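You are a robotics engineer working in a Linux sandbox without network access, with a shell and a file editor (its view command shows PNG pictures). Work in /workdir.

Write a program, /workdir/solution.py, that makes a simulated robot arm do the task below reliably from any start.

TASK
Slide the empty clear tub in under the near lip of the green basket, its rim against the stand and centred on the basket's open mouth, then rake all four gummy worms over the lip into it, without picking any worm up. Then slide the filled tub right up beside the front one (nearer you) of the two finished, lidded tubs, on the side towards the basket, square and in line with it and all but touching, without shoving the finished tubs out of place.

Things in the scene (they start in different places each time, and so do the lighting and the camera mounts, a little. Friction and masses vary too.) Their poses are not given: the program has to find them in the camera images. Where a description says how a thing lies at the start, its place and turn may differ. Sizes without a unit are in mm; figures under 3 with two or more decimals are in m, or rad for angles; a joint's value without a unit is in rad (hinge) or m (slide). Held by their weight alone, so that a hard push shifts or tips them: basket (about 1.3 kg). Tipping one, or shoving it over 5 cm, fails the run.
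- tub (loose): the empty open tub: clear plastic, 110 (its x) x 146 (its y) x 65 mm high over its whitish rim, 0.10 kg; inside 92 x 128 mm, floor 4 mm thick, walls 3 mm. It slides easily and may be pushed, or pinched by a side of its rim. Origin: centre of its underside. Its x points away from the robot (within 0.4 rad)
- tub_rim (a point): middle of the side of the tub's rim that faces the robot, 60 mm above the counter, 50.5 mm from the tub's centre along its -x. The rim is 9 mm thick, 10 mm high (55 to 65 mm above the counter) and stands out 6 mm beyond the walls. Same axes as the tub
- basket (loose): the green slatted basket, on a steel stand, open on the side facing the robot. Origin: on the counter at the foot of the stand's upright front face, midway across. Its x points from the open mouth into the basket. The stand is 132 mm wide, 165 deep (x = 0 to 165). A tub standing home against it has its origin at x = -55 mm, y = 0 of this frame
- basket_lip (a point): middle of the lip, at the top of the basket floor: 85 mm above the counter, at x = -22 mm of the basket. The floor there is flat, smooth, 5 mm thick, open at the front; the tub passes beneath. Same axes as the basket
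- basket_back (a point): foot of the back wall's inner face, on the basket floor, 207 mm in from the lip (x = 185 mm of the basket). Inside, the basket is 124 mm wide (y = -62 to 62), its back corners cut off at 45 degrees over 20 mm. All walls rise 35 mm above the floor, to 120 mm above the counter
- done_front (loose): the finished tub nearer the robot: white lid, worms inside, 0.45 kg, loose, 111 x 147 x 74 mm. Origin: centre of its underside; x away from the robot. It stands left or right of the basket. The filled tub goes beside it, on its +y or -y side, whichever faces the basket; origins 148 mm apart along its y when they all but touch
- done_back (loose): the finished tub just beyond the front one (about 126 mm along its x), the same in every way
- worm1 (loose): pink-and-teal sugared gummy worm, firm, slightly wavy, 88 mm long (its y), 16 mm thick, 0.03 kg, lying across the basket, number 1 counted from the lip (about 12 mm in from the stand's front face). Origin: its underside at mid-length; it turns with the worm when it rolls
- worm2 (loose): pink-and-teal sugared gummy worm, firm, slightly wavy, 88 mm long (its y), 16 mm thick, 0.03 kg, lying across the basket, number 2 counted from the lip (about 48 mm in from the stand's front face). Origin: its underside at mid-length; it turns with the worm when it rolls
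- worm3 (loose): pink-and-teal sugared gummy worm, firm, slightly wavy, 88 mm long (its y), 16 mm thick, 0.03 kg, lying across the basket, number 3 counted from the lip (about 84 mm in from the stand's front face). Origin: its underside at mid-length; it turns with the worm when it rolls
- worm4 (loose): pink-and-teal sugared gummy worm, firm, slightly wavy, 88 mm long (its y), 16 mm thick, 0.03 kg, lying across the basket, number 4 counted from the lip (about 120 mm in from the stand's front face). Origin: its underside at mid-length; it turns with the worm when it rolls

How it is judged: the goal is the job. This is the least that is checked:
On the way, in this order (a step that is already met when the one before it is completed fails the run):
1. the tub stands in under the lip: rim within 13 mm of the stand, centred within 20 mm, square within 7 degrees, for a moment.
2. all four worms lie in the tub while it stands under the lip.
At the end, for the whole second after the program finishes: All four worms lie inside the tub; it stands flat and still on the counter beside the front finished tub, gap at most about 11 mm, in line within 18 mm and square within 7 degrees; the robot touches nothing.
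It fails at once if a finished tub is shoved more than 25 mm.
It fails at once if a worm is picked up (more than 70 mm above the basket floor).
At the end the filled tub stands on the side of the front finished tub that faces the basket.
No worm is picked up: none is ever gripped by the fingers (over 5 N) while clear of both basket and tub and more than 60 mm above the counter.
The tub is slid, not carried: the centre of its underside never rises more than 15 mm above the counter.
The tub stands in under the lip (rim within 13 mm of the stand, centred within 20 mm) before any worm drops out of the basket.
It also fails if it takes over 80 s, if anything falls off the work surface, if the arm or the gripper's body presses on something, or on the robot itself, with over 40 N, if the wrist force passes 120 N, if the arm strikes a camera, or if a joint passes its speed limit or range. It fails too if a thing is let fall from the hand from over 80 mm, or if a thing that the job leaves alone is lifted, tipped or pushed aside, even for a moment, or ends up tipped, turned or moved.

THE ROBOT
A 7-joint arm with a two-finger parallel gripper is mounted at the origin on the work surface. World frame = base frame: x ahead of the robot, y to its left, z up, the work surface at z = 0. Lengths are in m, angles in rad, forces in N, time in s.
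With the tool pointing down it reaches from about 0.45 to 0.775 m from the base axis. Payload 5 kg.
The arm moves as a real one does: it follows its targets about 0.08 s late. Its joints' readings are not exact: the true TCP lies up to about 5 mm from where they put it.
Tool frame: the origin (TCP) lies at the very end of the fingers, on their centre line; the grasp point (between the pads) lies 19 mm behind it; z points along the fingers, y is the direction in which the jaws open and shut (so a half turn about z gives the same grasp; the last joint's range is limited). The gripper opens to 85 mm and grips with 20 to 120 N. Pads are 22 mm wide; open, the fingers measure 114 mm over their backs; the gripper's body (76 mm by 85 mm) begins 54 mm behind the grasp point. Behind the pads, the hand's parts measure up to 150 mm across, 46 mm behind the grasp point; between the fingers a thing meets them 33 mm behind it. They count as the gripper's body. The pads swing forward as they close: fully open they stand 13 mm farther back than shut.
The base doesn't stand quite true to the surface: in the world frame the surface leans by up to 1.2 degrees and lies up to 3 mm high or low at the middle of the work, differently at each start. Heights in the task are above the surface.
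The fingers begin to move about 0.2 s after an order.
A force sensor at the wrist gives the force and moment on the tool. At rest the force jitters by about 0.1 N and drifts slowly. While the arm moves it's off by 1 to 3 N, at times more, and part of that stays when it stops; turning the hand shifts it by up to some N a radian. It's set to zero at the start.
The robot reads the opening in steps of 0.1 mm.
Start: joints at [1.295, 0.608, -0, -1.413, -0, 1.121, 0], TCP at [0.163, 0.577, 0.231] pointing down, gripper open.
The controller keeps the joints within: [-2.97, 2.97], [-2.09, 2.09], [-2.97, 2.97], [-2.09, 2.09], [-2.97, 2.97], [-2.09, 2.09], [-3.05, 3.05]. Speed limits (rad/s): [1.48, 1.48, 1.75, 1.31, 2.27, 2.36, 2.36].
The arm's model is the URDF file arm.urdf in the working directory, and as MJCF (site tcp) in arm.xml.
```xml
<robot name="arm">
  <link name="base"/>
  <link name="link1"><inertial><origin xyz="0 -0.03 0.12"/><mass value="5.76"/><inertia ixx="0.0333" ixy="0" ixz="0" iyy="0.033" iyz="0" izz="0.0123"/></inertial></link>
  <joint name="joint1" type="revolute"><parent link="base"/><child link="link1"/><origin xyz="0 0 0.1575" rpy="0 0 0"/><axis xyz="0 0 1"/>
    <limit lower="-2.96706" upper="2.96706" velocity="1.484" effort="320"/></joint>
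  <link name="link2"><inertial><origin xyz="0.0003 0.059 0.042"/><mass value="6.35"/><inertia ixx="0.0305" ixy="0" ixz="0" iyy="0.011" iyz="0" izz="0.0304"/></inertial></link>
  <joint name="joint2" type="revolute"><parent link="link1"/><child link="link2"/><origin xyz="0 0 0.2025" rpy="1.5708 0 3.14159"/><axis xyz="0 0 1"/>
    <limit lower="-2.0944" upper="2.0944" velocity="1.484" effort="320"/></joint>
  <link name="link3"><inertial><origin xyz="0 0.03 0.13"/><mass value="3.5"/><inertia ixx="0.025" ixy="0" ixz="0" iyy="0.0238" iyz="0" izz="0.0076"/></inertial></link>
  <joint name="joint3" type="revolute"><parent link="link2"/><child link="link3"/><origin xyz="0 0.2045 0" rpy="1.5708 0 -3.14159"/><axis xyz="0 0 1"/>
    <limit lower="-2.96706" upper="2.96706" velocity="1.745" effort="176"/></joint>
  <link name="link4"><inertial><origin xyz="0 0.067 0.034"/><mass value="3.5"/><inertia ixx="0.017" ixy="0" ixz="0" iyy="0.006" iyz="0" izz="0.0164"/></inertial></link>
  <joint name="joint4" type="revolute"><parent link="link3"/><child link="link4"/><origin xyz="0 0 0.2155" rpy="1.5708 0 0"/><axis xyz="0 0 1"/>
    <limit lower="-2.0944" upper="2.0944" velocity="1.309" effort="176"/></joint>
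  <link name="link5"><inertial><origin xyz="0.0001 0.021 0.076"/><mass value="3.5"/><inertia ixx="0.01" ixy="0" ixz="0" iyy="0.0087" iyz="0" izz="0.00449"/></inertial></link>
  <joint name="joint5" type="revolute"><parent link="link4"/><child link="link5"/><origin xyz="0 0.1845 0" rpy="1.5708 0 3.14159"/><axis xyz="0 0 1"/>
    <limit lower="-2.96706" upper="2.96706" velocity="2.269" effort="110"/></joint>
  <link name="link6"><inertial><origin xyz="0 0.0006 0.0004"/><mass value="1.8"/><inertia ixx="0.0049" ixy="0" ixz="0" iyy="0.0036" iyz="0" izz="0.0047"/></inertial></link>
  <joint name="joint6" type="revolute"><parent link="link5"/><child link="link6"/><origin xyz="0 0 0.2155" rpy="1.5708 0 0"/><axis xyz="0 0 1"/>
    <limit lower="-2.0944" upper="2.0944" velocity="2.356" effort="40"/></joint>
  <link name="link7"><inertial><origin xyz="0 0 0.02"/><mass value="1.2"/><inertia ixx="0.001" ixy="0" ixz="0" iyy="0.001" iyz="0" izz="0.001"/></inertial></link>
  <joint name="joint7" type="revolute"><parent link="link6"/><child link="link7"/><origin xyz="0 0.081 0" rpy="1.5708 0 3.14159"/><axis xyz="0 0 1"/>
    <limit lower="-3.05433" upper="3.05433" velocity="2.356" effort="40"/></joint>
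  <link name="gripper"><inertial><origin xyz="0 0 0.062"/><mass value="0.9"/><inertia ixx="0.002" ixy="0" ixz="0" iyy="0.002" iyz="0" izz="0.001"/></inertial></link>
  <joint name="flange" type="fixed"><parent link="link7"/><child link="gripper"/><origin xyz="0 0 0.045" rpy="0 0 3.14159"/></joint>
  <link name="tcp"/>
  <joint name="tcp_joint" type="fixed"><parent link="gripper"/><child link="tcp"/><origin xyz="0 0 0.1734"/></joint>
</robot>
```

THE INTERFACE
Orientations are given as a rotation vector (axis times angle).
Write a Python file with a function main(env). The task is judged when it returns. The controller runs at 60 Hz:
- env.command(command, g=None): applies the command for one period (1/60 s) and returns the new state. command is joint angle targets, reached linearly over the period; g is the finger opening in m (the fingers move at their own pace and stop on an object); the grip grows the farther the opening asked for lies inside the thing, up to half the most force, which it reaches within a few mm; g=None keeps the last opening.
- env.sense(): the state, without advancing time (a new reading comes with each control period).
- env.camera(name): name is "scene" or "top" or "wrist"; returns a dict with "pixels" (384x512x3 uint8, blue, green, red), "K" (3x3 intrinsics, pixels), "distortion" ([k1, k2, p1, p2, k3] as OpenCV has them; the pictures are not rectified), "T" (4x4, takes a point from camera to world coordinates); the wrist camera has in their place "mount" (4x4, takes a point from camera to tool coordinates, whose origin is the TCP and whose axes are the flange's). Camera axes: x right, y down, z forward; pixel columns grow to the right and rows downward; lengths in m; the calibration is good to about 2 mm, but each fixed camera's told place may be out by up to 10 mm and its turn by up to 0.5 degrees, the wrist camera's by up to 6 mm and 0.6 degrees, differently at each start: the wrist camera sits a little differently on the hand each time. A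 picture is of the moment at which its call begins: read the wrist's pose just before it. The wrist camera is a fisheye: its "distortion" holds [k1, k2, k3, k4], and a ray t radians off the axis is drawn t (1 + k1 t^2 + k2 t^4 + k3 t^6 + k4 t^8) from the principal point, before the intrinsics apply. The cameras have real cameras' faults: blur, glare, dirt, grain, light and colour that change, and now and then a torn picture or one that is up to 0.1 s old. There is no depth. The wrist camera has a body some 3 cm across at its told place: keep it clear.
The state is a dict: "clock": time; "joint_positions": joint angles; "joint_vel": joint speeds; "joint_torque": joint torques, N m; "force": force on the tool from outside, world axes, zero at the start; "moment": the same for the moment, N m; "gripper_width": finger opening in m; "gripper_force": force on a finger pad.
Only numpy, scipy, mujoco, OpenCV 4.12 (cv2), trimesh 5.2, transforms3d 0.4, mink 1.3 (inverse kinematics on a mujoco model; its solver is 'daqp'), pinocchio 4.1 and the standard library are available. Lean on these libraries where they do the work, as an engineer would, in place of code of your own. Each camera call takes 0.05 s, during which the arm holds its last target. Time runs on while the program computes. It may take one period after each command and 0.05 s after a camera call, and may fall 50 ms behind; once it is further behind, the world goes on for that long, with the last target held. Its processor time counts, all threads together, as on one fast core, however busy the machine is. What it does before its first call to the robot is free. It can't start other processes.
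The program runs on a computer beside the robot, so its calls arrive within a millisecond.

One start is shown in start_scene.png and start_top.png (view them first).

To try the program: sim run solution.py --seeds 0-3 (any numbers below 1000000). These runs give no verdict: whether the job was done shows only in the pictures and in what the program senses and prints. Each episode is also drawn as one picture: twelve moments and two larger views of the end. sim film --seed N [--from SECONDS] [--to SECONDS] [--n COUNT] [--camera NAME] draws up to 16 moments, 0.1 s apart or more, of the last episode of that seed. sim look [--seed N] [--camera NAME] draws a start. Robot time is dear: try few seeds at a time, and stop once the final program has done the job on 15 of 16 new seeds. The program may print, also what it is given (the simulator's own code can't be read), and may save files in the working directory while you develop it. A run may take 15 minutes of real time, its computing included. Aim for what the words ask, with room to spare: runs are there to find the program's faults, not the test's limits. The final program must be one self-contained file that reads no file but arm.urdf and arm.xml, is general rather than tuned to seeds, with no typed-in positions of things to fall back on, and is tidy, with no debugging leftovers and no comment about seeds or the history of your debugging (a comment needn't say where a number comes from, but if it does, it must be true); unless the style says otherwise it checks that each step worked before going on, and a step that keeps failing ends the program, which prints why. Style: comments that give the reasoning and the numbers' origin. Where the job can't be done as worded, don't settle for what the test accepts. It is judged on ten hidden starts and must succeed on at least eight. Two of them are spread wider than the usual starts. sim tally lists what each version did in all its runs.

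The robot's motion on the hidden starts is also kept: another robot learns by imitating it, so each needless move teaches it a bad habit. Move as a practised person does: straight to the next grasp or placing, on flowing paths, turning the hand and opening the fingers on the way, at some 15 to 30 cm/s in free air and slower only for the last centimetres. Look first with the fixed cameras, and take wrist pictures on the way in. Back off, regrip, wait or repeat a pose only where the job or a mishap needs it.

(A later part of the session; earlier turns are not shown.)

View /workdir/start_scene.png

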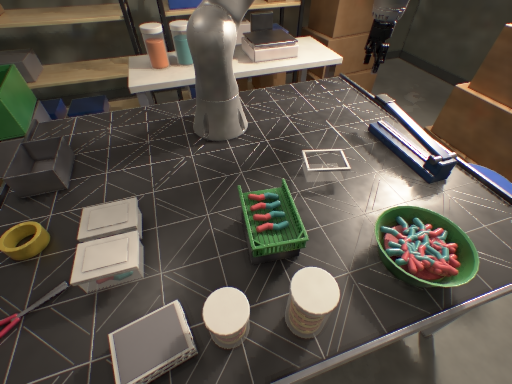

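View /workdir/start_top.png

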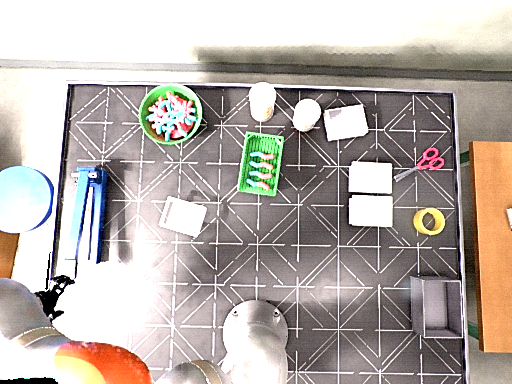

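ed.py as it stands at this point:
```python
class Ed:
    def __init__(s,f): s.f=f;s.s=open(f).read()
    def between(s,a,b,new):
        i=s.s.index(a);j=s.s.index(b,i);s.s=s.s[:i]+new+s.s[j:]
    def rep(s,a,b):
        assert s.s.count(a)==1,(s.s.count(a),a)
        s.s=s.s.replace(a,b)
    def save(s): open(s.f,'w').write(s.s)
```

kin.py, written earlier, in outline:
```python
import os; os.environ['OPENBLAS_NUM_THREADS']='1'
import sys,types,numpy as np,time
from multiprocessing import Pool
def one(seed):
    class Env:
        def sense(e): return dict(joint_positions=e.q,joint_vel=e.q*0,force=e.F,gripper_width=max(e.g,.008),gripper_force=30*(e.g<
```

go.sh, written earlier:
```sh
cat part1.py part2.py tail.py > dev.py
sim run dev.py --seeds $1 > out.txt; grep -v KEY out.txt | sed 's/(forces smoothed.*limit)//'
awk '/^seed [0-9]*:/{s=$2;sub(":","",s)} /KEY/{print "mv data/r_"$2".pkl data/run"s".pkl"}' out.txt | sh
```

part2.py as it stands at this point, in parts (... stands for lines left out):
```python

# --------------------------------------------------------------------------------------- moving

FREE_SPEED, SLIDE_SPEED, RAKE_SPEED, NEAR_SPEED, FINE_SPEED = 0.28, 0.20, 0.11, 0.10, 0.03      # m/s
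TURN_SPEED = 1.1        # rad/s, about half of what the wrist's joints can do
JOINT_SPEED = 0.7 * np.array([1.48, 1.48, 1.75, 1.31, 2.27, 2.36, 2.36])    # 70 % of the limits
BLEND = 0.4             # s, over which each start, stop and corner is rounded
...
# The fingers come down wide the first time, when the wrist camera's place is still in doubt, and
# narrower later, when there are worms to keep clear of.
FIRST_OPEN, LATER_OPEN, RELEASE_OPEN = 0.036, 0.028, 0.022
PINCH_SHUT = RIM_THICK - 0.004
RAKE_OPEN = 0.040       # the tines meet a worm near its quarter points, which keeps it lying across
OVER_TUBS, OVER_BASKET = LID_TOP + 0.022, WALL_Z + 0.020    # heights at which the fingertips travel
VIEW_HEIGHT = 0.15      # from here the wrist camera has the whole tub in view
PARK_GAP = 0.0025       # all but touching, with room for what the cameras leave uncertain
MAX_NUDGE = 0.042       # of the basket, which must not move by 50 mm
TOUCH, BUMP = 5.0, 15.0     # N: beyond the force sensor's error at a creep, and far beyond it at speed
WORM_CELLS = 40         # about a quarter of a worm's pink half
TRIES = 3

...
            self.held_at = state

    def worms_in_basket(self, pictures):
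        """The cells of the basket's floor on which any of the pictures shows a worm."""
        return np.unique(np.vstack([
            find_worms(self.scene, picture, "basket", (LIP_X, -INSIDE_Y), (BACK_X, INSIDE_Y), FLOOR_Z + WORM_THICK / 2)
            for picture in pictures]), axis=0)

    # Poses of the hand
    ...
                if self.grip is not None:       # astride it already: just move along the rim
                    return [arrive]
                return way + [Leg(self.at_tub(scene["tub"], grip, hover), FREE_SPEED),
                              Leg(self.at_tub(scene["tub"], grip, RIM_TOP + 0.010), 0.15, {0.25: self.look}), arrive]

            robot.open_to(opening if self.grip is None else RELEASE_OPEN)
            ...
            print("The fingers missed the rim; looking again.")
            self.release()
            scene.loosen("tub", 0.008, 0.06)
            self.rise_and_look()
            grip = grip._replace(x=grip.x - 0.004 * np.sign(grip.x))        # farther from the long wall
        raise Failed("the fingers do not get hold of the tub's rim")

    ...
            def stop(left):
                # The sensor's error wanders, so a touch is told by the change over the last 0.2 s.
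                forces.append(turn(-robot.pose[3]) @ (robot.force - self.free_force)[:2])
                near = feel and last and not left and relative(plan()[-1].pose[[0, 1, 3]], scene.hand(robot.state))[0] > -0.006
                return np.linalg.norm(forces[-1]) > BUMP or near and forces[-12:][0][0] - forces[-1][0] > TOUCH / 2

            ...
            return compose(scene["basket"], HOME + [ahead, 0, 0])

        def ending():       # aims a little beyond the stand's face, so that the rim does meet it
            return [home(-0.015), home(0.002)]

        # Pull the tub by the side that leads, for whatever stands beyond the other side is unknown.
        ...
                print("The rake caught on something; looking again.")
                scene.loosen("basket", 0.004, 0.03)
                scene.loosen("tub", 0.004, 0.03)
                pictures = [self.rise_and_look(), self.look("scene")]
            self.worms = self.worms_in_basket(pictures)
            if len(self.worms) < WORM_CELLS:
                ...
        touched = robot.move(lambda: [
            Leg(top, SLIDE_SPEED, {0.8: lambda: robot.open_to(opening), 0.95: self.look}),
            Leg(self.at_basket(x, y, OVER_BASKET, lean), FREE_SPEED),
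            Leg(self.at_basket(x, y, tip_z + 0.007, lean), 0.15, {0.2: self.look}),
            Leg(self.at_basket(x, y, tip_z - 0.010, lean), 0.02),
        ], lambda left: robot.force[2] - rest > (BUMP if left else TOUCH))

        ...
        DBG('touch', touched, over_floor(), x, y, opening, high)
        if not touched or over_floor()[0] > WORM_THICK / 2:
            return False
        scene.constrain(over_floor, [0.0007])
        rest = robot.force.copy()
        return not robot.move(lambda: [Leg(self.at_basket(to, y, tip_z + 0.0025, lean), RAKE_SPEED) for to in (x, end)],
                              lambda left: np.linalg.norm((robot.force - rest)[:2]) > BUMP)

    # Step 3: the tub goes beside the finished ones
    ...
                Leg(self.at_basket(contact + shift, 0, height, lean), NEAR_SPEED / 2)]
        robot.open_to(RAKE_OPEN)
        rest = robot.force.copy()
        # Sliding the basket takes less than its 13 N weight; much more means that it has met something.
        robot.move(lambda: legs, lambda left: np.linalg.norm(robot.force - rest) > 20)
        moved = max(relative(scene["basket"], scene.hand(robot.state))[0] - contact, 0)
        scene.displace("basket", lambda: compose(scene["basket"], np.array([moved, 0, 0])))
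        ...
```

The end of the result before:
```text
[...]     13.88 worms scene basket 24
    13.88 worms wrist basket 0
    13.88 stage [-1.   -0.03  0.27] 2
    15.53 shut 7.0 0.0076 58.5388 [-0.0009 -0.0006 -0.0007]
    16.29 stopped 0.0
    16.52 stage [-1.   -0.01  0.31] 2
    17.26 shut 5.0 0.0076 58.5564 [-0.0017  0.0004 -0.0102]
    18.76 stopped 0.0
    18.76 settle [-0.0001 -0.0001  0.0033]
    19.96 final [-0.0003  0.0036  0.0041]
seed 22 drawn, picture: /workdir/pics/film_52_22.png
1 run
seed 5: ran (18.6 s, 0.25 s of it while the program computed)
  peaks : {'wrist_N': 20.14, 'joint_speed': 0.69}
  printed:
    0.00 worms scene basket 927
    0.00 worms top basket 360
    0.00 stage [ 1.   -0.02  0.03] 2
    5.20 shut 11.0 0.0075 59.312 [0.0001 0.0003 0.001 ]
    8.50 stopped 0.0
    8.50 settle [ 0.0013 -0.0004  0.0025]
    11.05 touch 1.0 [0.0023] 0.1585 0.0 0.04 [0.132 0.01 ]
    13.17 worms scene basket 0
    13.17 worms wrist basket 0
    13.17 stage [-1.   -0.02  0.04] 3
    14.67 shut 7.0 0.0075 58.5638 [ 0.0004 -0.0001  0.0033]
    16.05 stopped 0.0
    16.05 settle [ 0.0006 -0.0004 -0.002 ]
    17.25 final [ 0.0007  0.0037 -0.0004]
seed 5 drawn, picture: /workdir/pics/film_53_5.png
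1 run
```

View /workdir/pics/film_51_2.png

View /workdir/pics/r.png

View /workdir/pics/plot.png

View /workdir/pics/film_53_5.png

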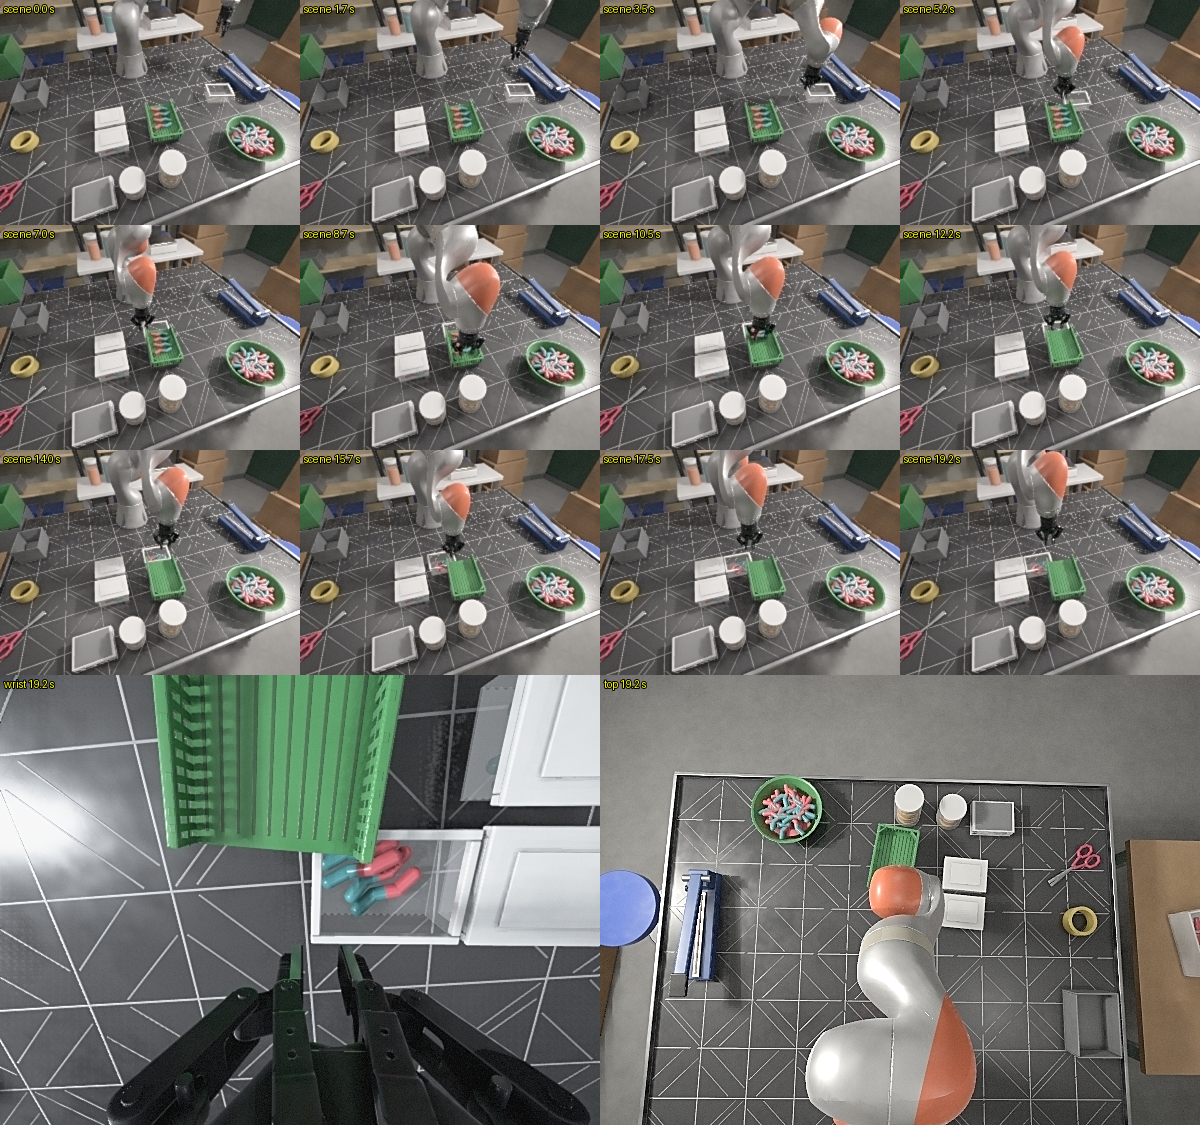

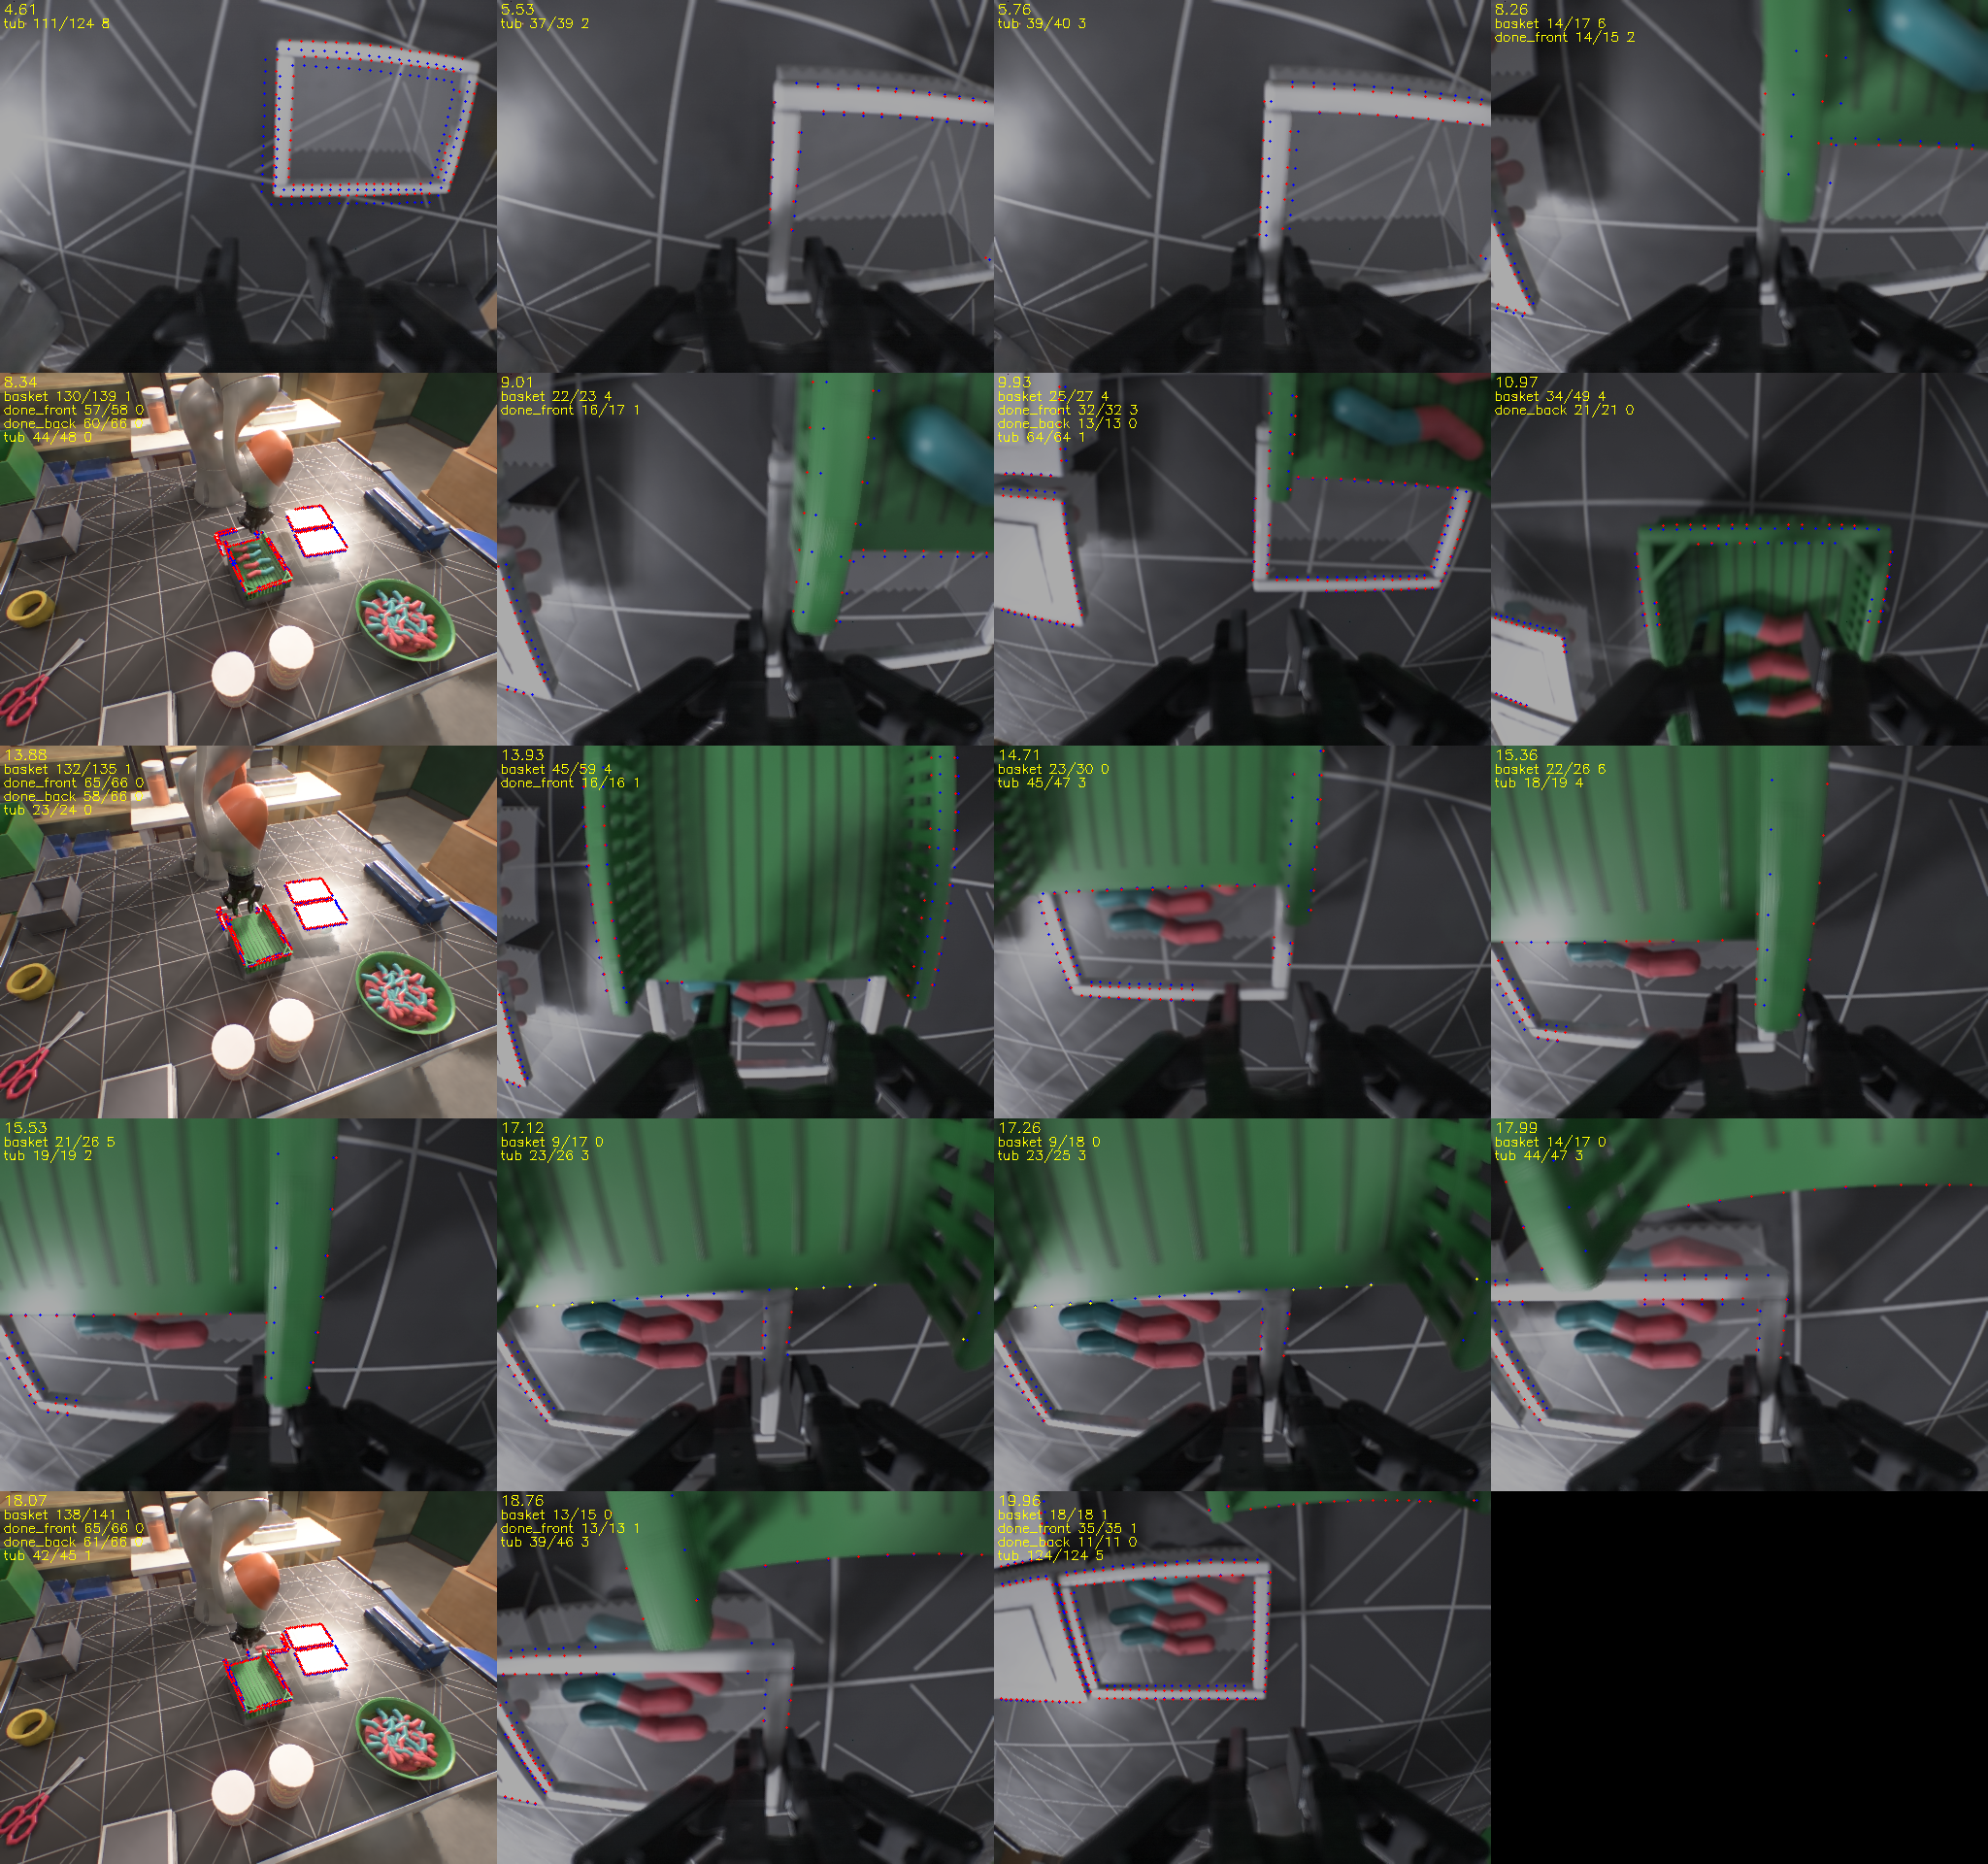

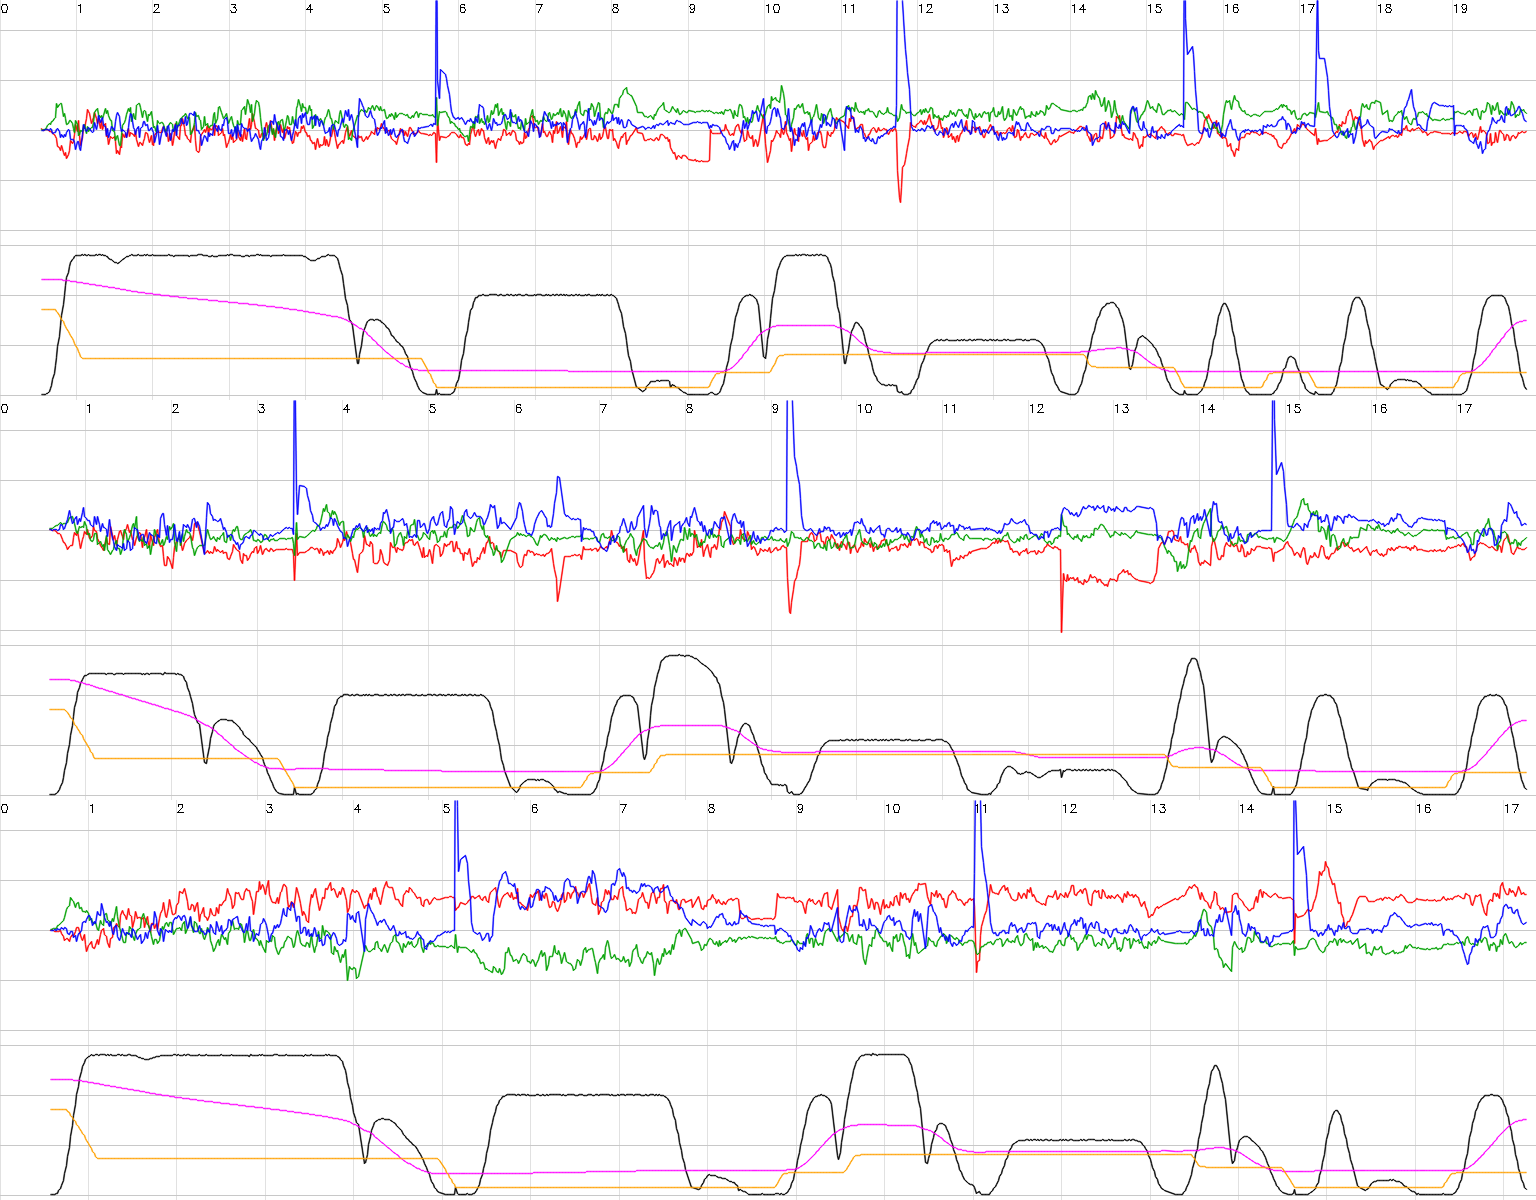

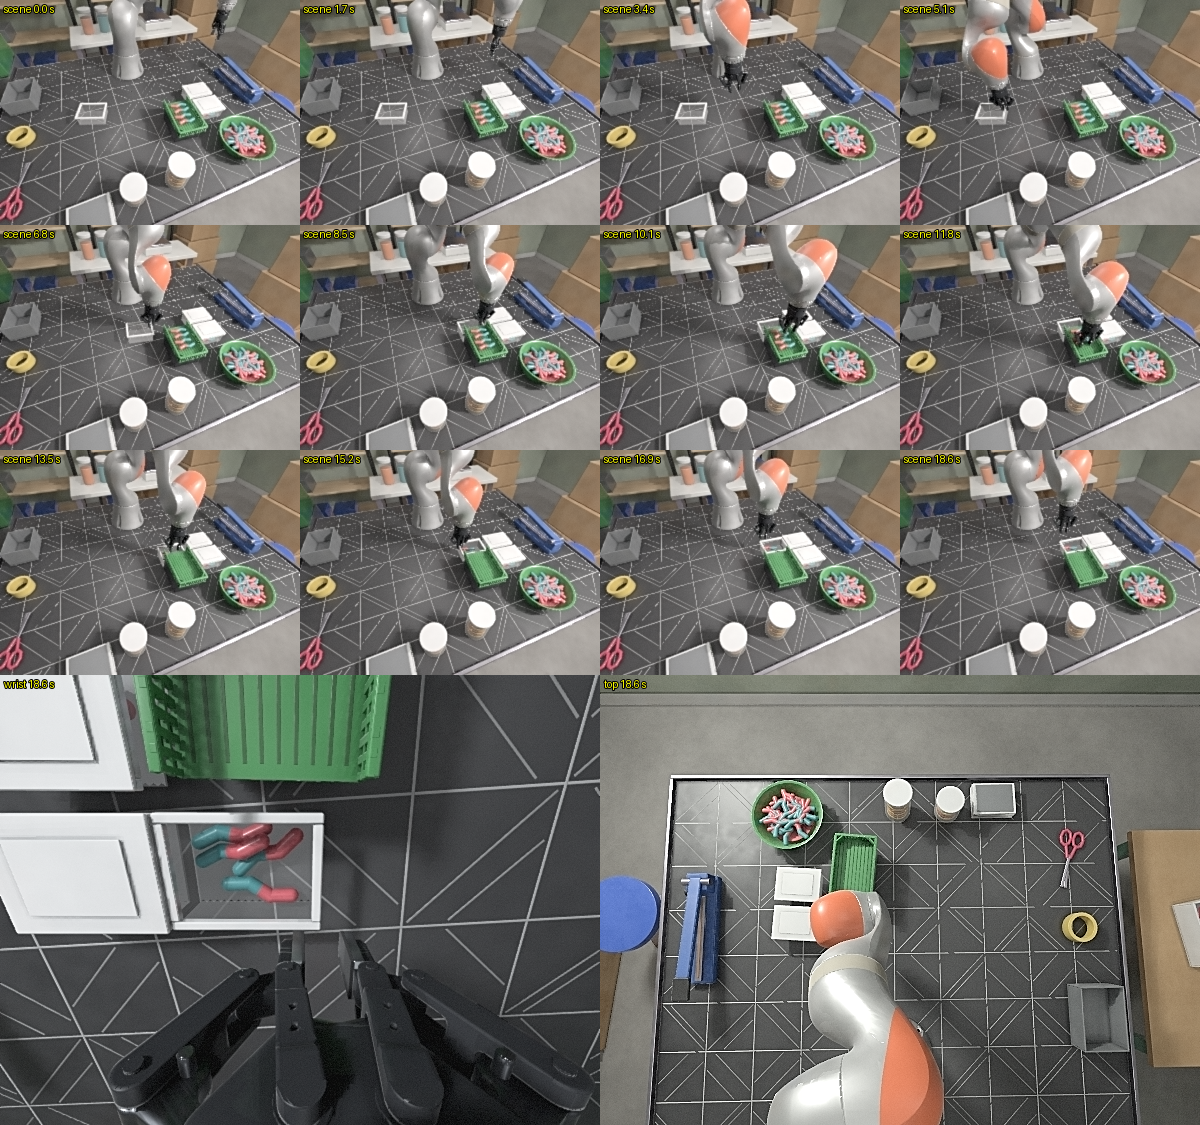

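```bash
cd /workdir; python - <<'E'
from ed import Ed
e=Ed('part2.py')
e.rep("PINCH_SHUT = RIM_THICK - 0.004","PINCH_SHUT = RIM_THICK - 0.0025")
e.rep("MAX_NUDGE = 0.042       # of the basket, which must not move by 50 mm","MAX_NUDGE = 0.040       # of the basket: under its 50 mm even with the wrist camera 6 mm out")
e.rep("WORM_CELLS = 40 ","STAND_TOUCH = 1.5       # N: the basket was measured to slide at 2 to 3 N\nWORM_CELLS = 40 ")
e.between("                near = feel and","\n            stopped =",'''                if feel and last and not left and np.linalg.norm((plan()[-1].pose - scene.tool(robot.state)[[0, 1, 2, 3, 3], 3])[:2]) < 0.005:
                    return forces[-12:][0][0] - forces[-1][0] > STAND_TOUCH
                return np.linalg.norm(forces[-1]) > BUMP
''')
e.rep('''                if feel and last and not left and np.linalg.norm((plan()[-1].pose - scene.tool(robot.state)[[0, 1, 2, 3, 3], 3])[:2]) < 0.005:
''','''                if feel and last and np.linalg.norm(plan()[-1].pose[:2] - scene.hand(robot.state)[:2]) < 0.004:
''')
e.rep("home(0.002)","home(0.001)")
e.rep('''find_worms(self.scene, picture, "basket", (LIP_X, -INSIDE_Y), (BACK_X, INSIDE_Y), FLOOR_Z + WORM_THICK / 2)
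            for picture in pictures]), axis=0)''','''find_worms(self.scene, picture, "basket", low, high, FLOOR_Z + WORM_THICK / 2)
            for picture in pictures]), axis=0)''')
e.rep('''shows a worm."""
''','''shows a worm. The first
        10 mm are left out, as there the cameras look past the lip into the tub."""
        low, high = (LIP_X + 0.010, -INSIDE_Y), (BACK_X, INSIDE_Y)
''')
e.rep('''tip_z + 0.007, lean), 0.15, {0.2: self.look}),''','''tip_z + 0.006, lean), DOWN_SPEED),''')
e.rep("tip_z - 0.010, lean), 0.02)","tip_z - 0.010, lean), FINE_SPEED / 2)")
e.rep("RIM_TOP + 0.010), 0.15, {0.25: self.look}), arrive]","RIM_TOP + 0.010), DOWN_SPEED, {0.25: self.look}),\n                              arrive]")
e.rep("FREE_SPEED, SLIDE_SPEED, RAKE_SPEED, NEAR_SPEED, FINE_SPEED = 0.28, 0.20, 0.11, 0.10, 0.03      # m/s\n","""FREE_SPEED, SLIDE_SPEED, DOWN_SPEED = 0.28, 0.20, 0.15      # m/s
NEAR_SPEED, FINE_SPEED = 0.10, 0.03                         # for the last centimetres and millimetres
RAKE_SPEED = 0.11       # a worm falls for 0.13 s, so it lands some 15 mm out from the lip
""")
e.rep('''        scene.constrain(over_floor, [0.0007])
''','''        scene.constrain(over_floor, [0.0007])
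        if np.any(np.abs(relative(compose(scene["basket"], HOME), scene["tub"])) > [0.013, 0.020, 0.12]):
            raise Failed("the tub no longer stands under the lip, so the worms could miss it")
''')
e.rep('''            self.rise_and_look()
            error =''','''            picture = self.rise_and_look()
            if len(find_worms(scene, picture, "tub", -TUB_HALF, TUB_HALF, WORM_THICK)) < WORM_CELLS:
                raise Failed("no worms are to be seen in the tub")
            error =''')
e.rep('''        # Sliding the basket takes less than its 13 N weight; much more means that it has met something.
        robot.move(lambda: legs, lambda left: np.linalg.norm(robot.force - rest) > 20)''','''        robot.move(lambda: legs, lambda left: np.linalg.norm(robot.force - rest) > BUMP)''')
e.save()
E
cat > k1.py <<'E'
import kin,sys,numpy as np
S=kin.S;pg=S.plan_grips
def p(sc,c,s):
    print(S.relative(sc['basket'],np.array(c)),[S.tub_to_things(sc,np.linspace(a,b,40)).min().round(4) for a,b in zip(c,c[1:])]);return pg(sc,c,s)
S.plan_grips=p
for s in (1034,275,129): print(kin.one(s)[4])
E
python k1.py; sh go.sh 0; sh go.sh 11; sh go.sh 38;  python an.py 0 11 38
```

View /workdir/pics/r.png

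View /workdir/pics/plot.png

```text
[[-0.082 -0.506  0.223]
 [-0.07  -0.     0.   ]
 [-0.054 -0.     0.   ]] [np.float64(0.015), np.float64(-0.001)]
[[-0.055  0.     0.   ]
 [-0.067  0.     0.   ]
 [-0.058  0.134 -0.006]
 [-0.04   0.174 -0.012]
 [-0.04   0.192 -0.012]] [np.float64(-0.0004), np.float64(0.0034), np.float64(0.0008), np.float64(0.0025)]
seed 0: ran (17.67 s, 0.27 s of it while the program computed)
  peaks : {'wrist_N': 16.59, 'joint_speed': 0.71}
  printed:
    0.00 worms scene basket 904
    0.00 worms top basket 803
    0.00 stage [-1.   -0.02  0.  ] 2
    3.15 shut 11.0 0.0076 54.8967 [-0.0016  0.0011  0.0062]
    6.17 stopped 1.0
    6.17 settle [ 0.0004 -0.0008  0.0044]
    8.82 touch 1.0 [0.001] 0.158 0.0 0.04 [0.128 0.012]
    10.93 worms scene basket 0
    10.93 worms wrist basket 0
    10.93 stage [ 1.   -0.03  0.18] 3
    12.52 shut 8.0 0.0076 53.8391 [-0.0001  0.0001  0.0004]
    15.12 stopped 0.0
    15.12 settle [ 0.0004  0.0002 -0.0002]
    16.32 worms wrist tub 537
    16.32 final [-0.0001  0.0029  0.001 ]
seed 0 drawn, picture: /workdir/pics/film_54_0.png
1 run
seed 11: ran (20.04 s, 0.23 s of it while the program computed)
  peaks : {'wrist_N': 16.84, 'joint_speed': 0.71}
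  printed:
    0.00 worms scene basket 945
    0.00 worms top basket 105
    0.00 stage [ 1.   -0.02  0.  ] 3
    5.74 shut 11.0 0.0076 53.7189 [0.0001 0.0015 0.0022]
    8.86 stopped 1.0
    8.86 settle [-0.0005 -0.0011  0.0016]
    11.62 touch 1.0 [-0.0013] 0.158 0.0 0.04 [0.124 0.008]
    13.74 worms scene basket 0
    13.74 worms wrist basket 0
    13.74 stage [-1.   -0.02  0.  ] 3
    15.26 shut 8.0 0.0076 53.6146 [-0.0009 -0.0004  0.0062]
    17.49 stopped 0.0
    17.49 settle [-0.0014  0.      0.0005]
    18.69 worms wrist tub 718
    18.69 final [-0.0042  0.0039 -0.0048]
seed 11 drawn, picture: /workdir/pics/film_55_11.png
1 run
seed 38: ran (20.3 s, 0.23 s of it while the program computed)
  peaks : {'wrist_N': 14.34, 'joint_speed': 0.71}
  printed:
    0.00 worms scene basket 856
    0.00 worms top basket 855
    0.00 stage [ 1.   -0.02  0.  ] 2
    5.67 shut 11.0 0.0076 54.213 [0.001  0.0044 0.0075]
    8.47 stopped 1.0
    8.47 settle [ 0.0005 -0.0002  0.0005]
    11.25 touch 1.0 [-0.0009] 0.158 0.0 0.04 [0.128 0.006]
    13.37 worms scene basket 0
    13.37 worms wrist basket 0
    13.37 stage [-1.   -0.02  0.  ] 3
    14.88 shut 8.0 0.0076 52.8942 [-0.0001  0.0001  0.005 ]
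    17.75 stopped 0.0
    17.75 settle [ 0.0005 -0.0002  0.0012]
    18.95 worms wrist tub 692
    18.95 final [ 0.0008  0.0041 -0.0024]
seed 38 drawn, picture: /workdir/pics/film_56_38.png
1 run
Traceback (most recent call last):
  File "/workdir/k1.py", line 6, in <module>
    for s in (1034,275,129): print(kin.one(s)[4])
                                   ~~~~~~~^^^
  File "/workdir/kin.py", line 35, in one
    try: j.dock();ph='rake';j.rake();ph='park';j.park()
                                               ~~~~~~^^
  File "<string>", line 1062, in park
  File "<string>", line 474, in find_worms
  File "<string>", line 353, in in_view
  File "<string>", line 317, in camera
AttributeError: 'NoneType' object has no attribute 'camera'
```

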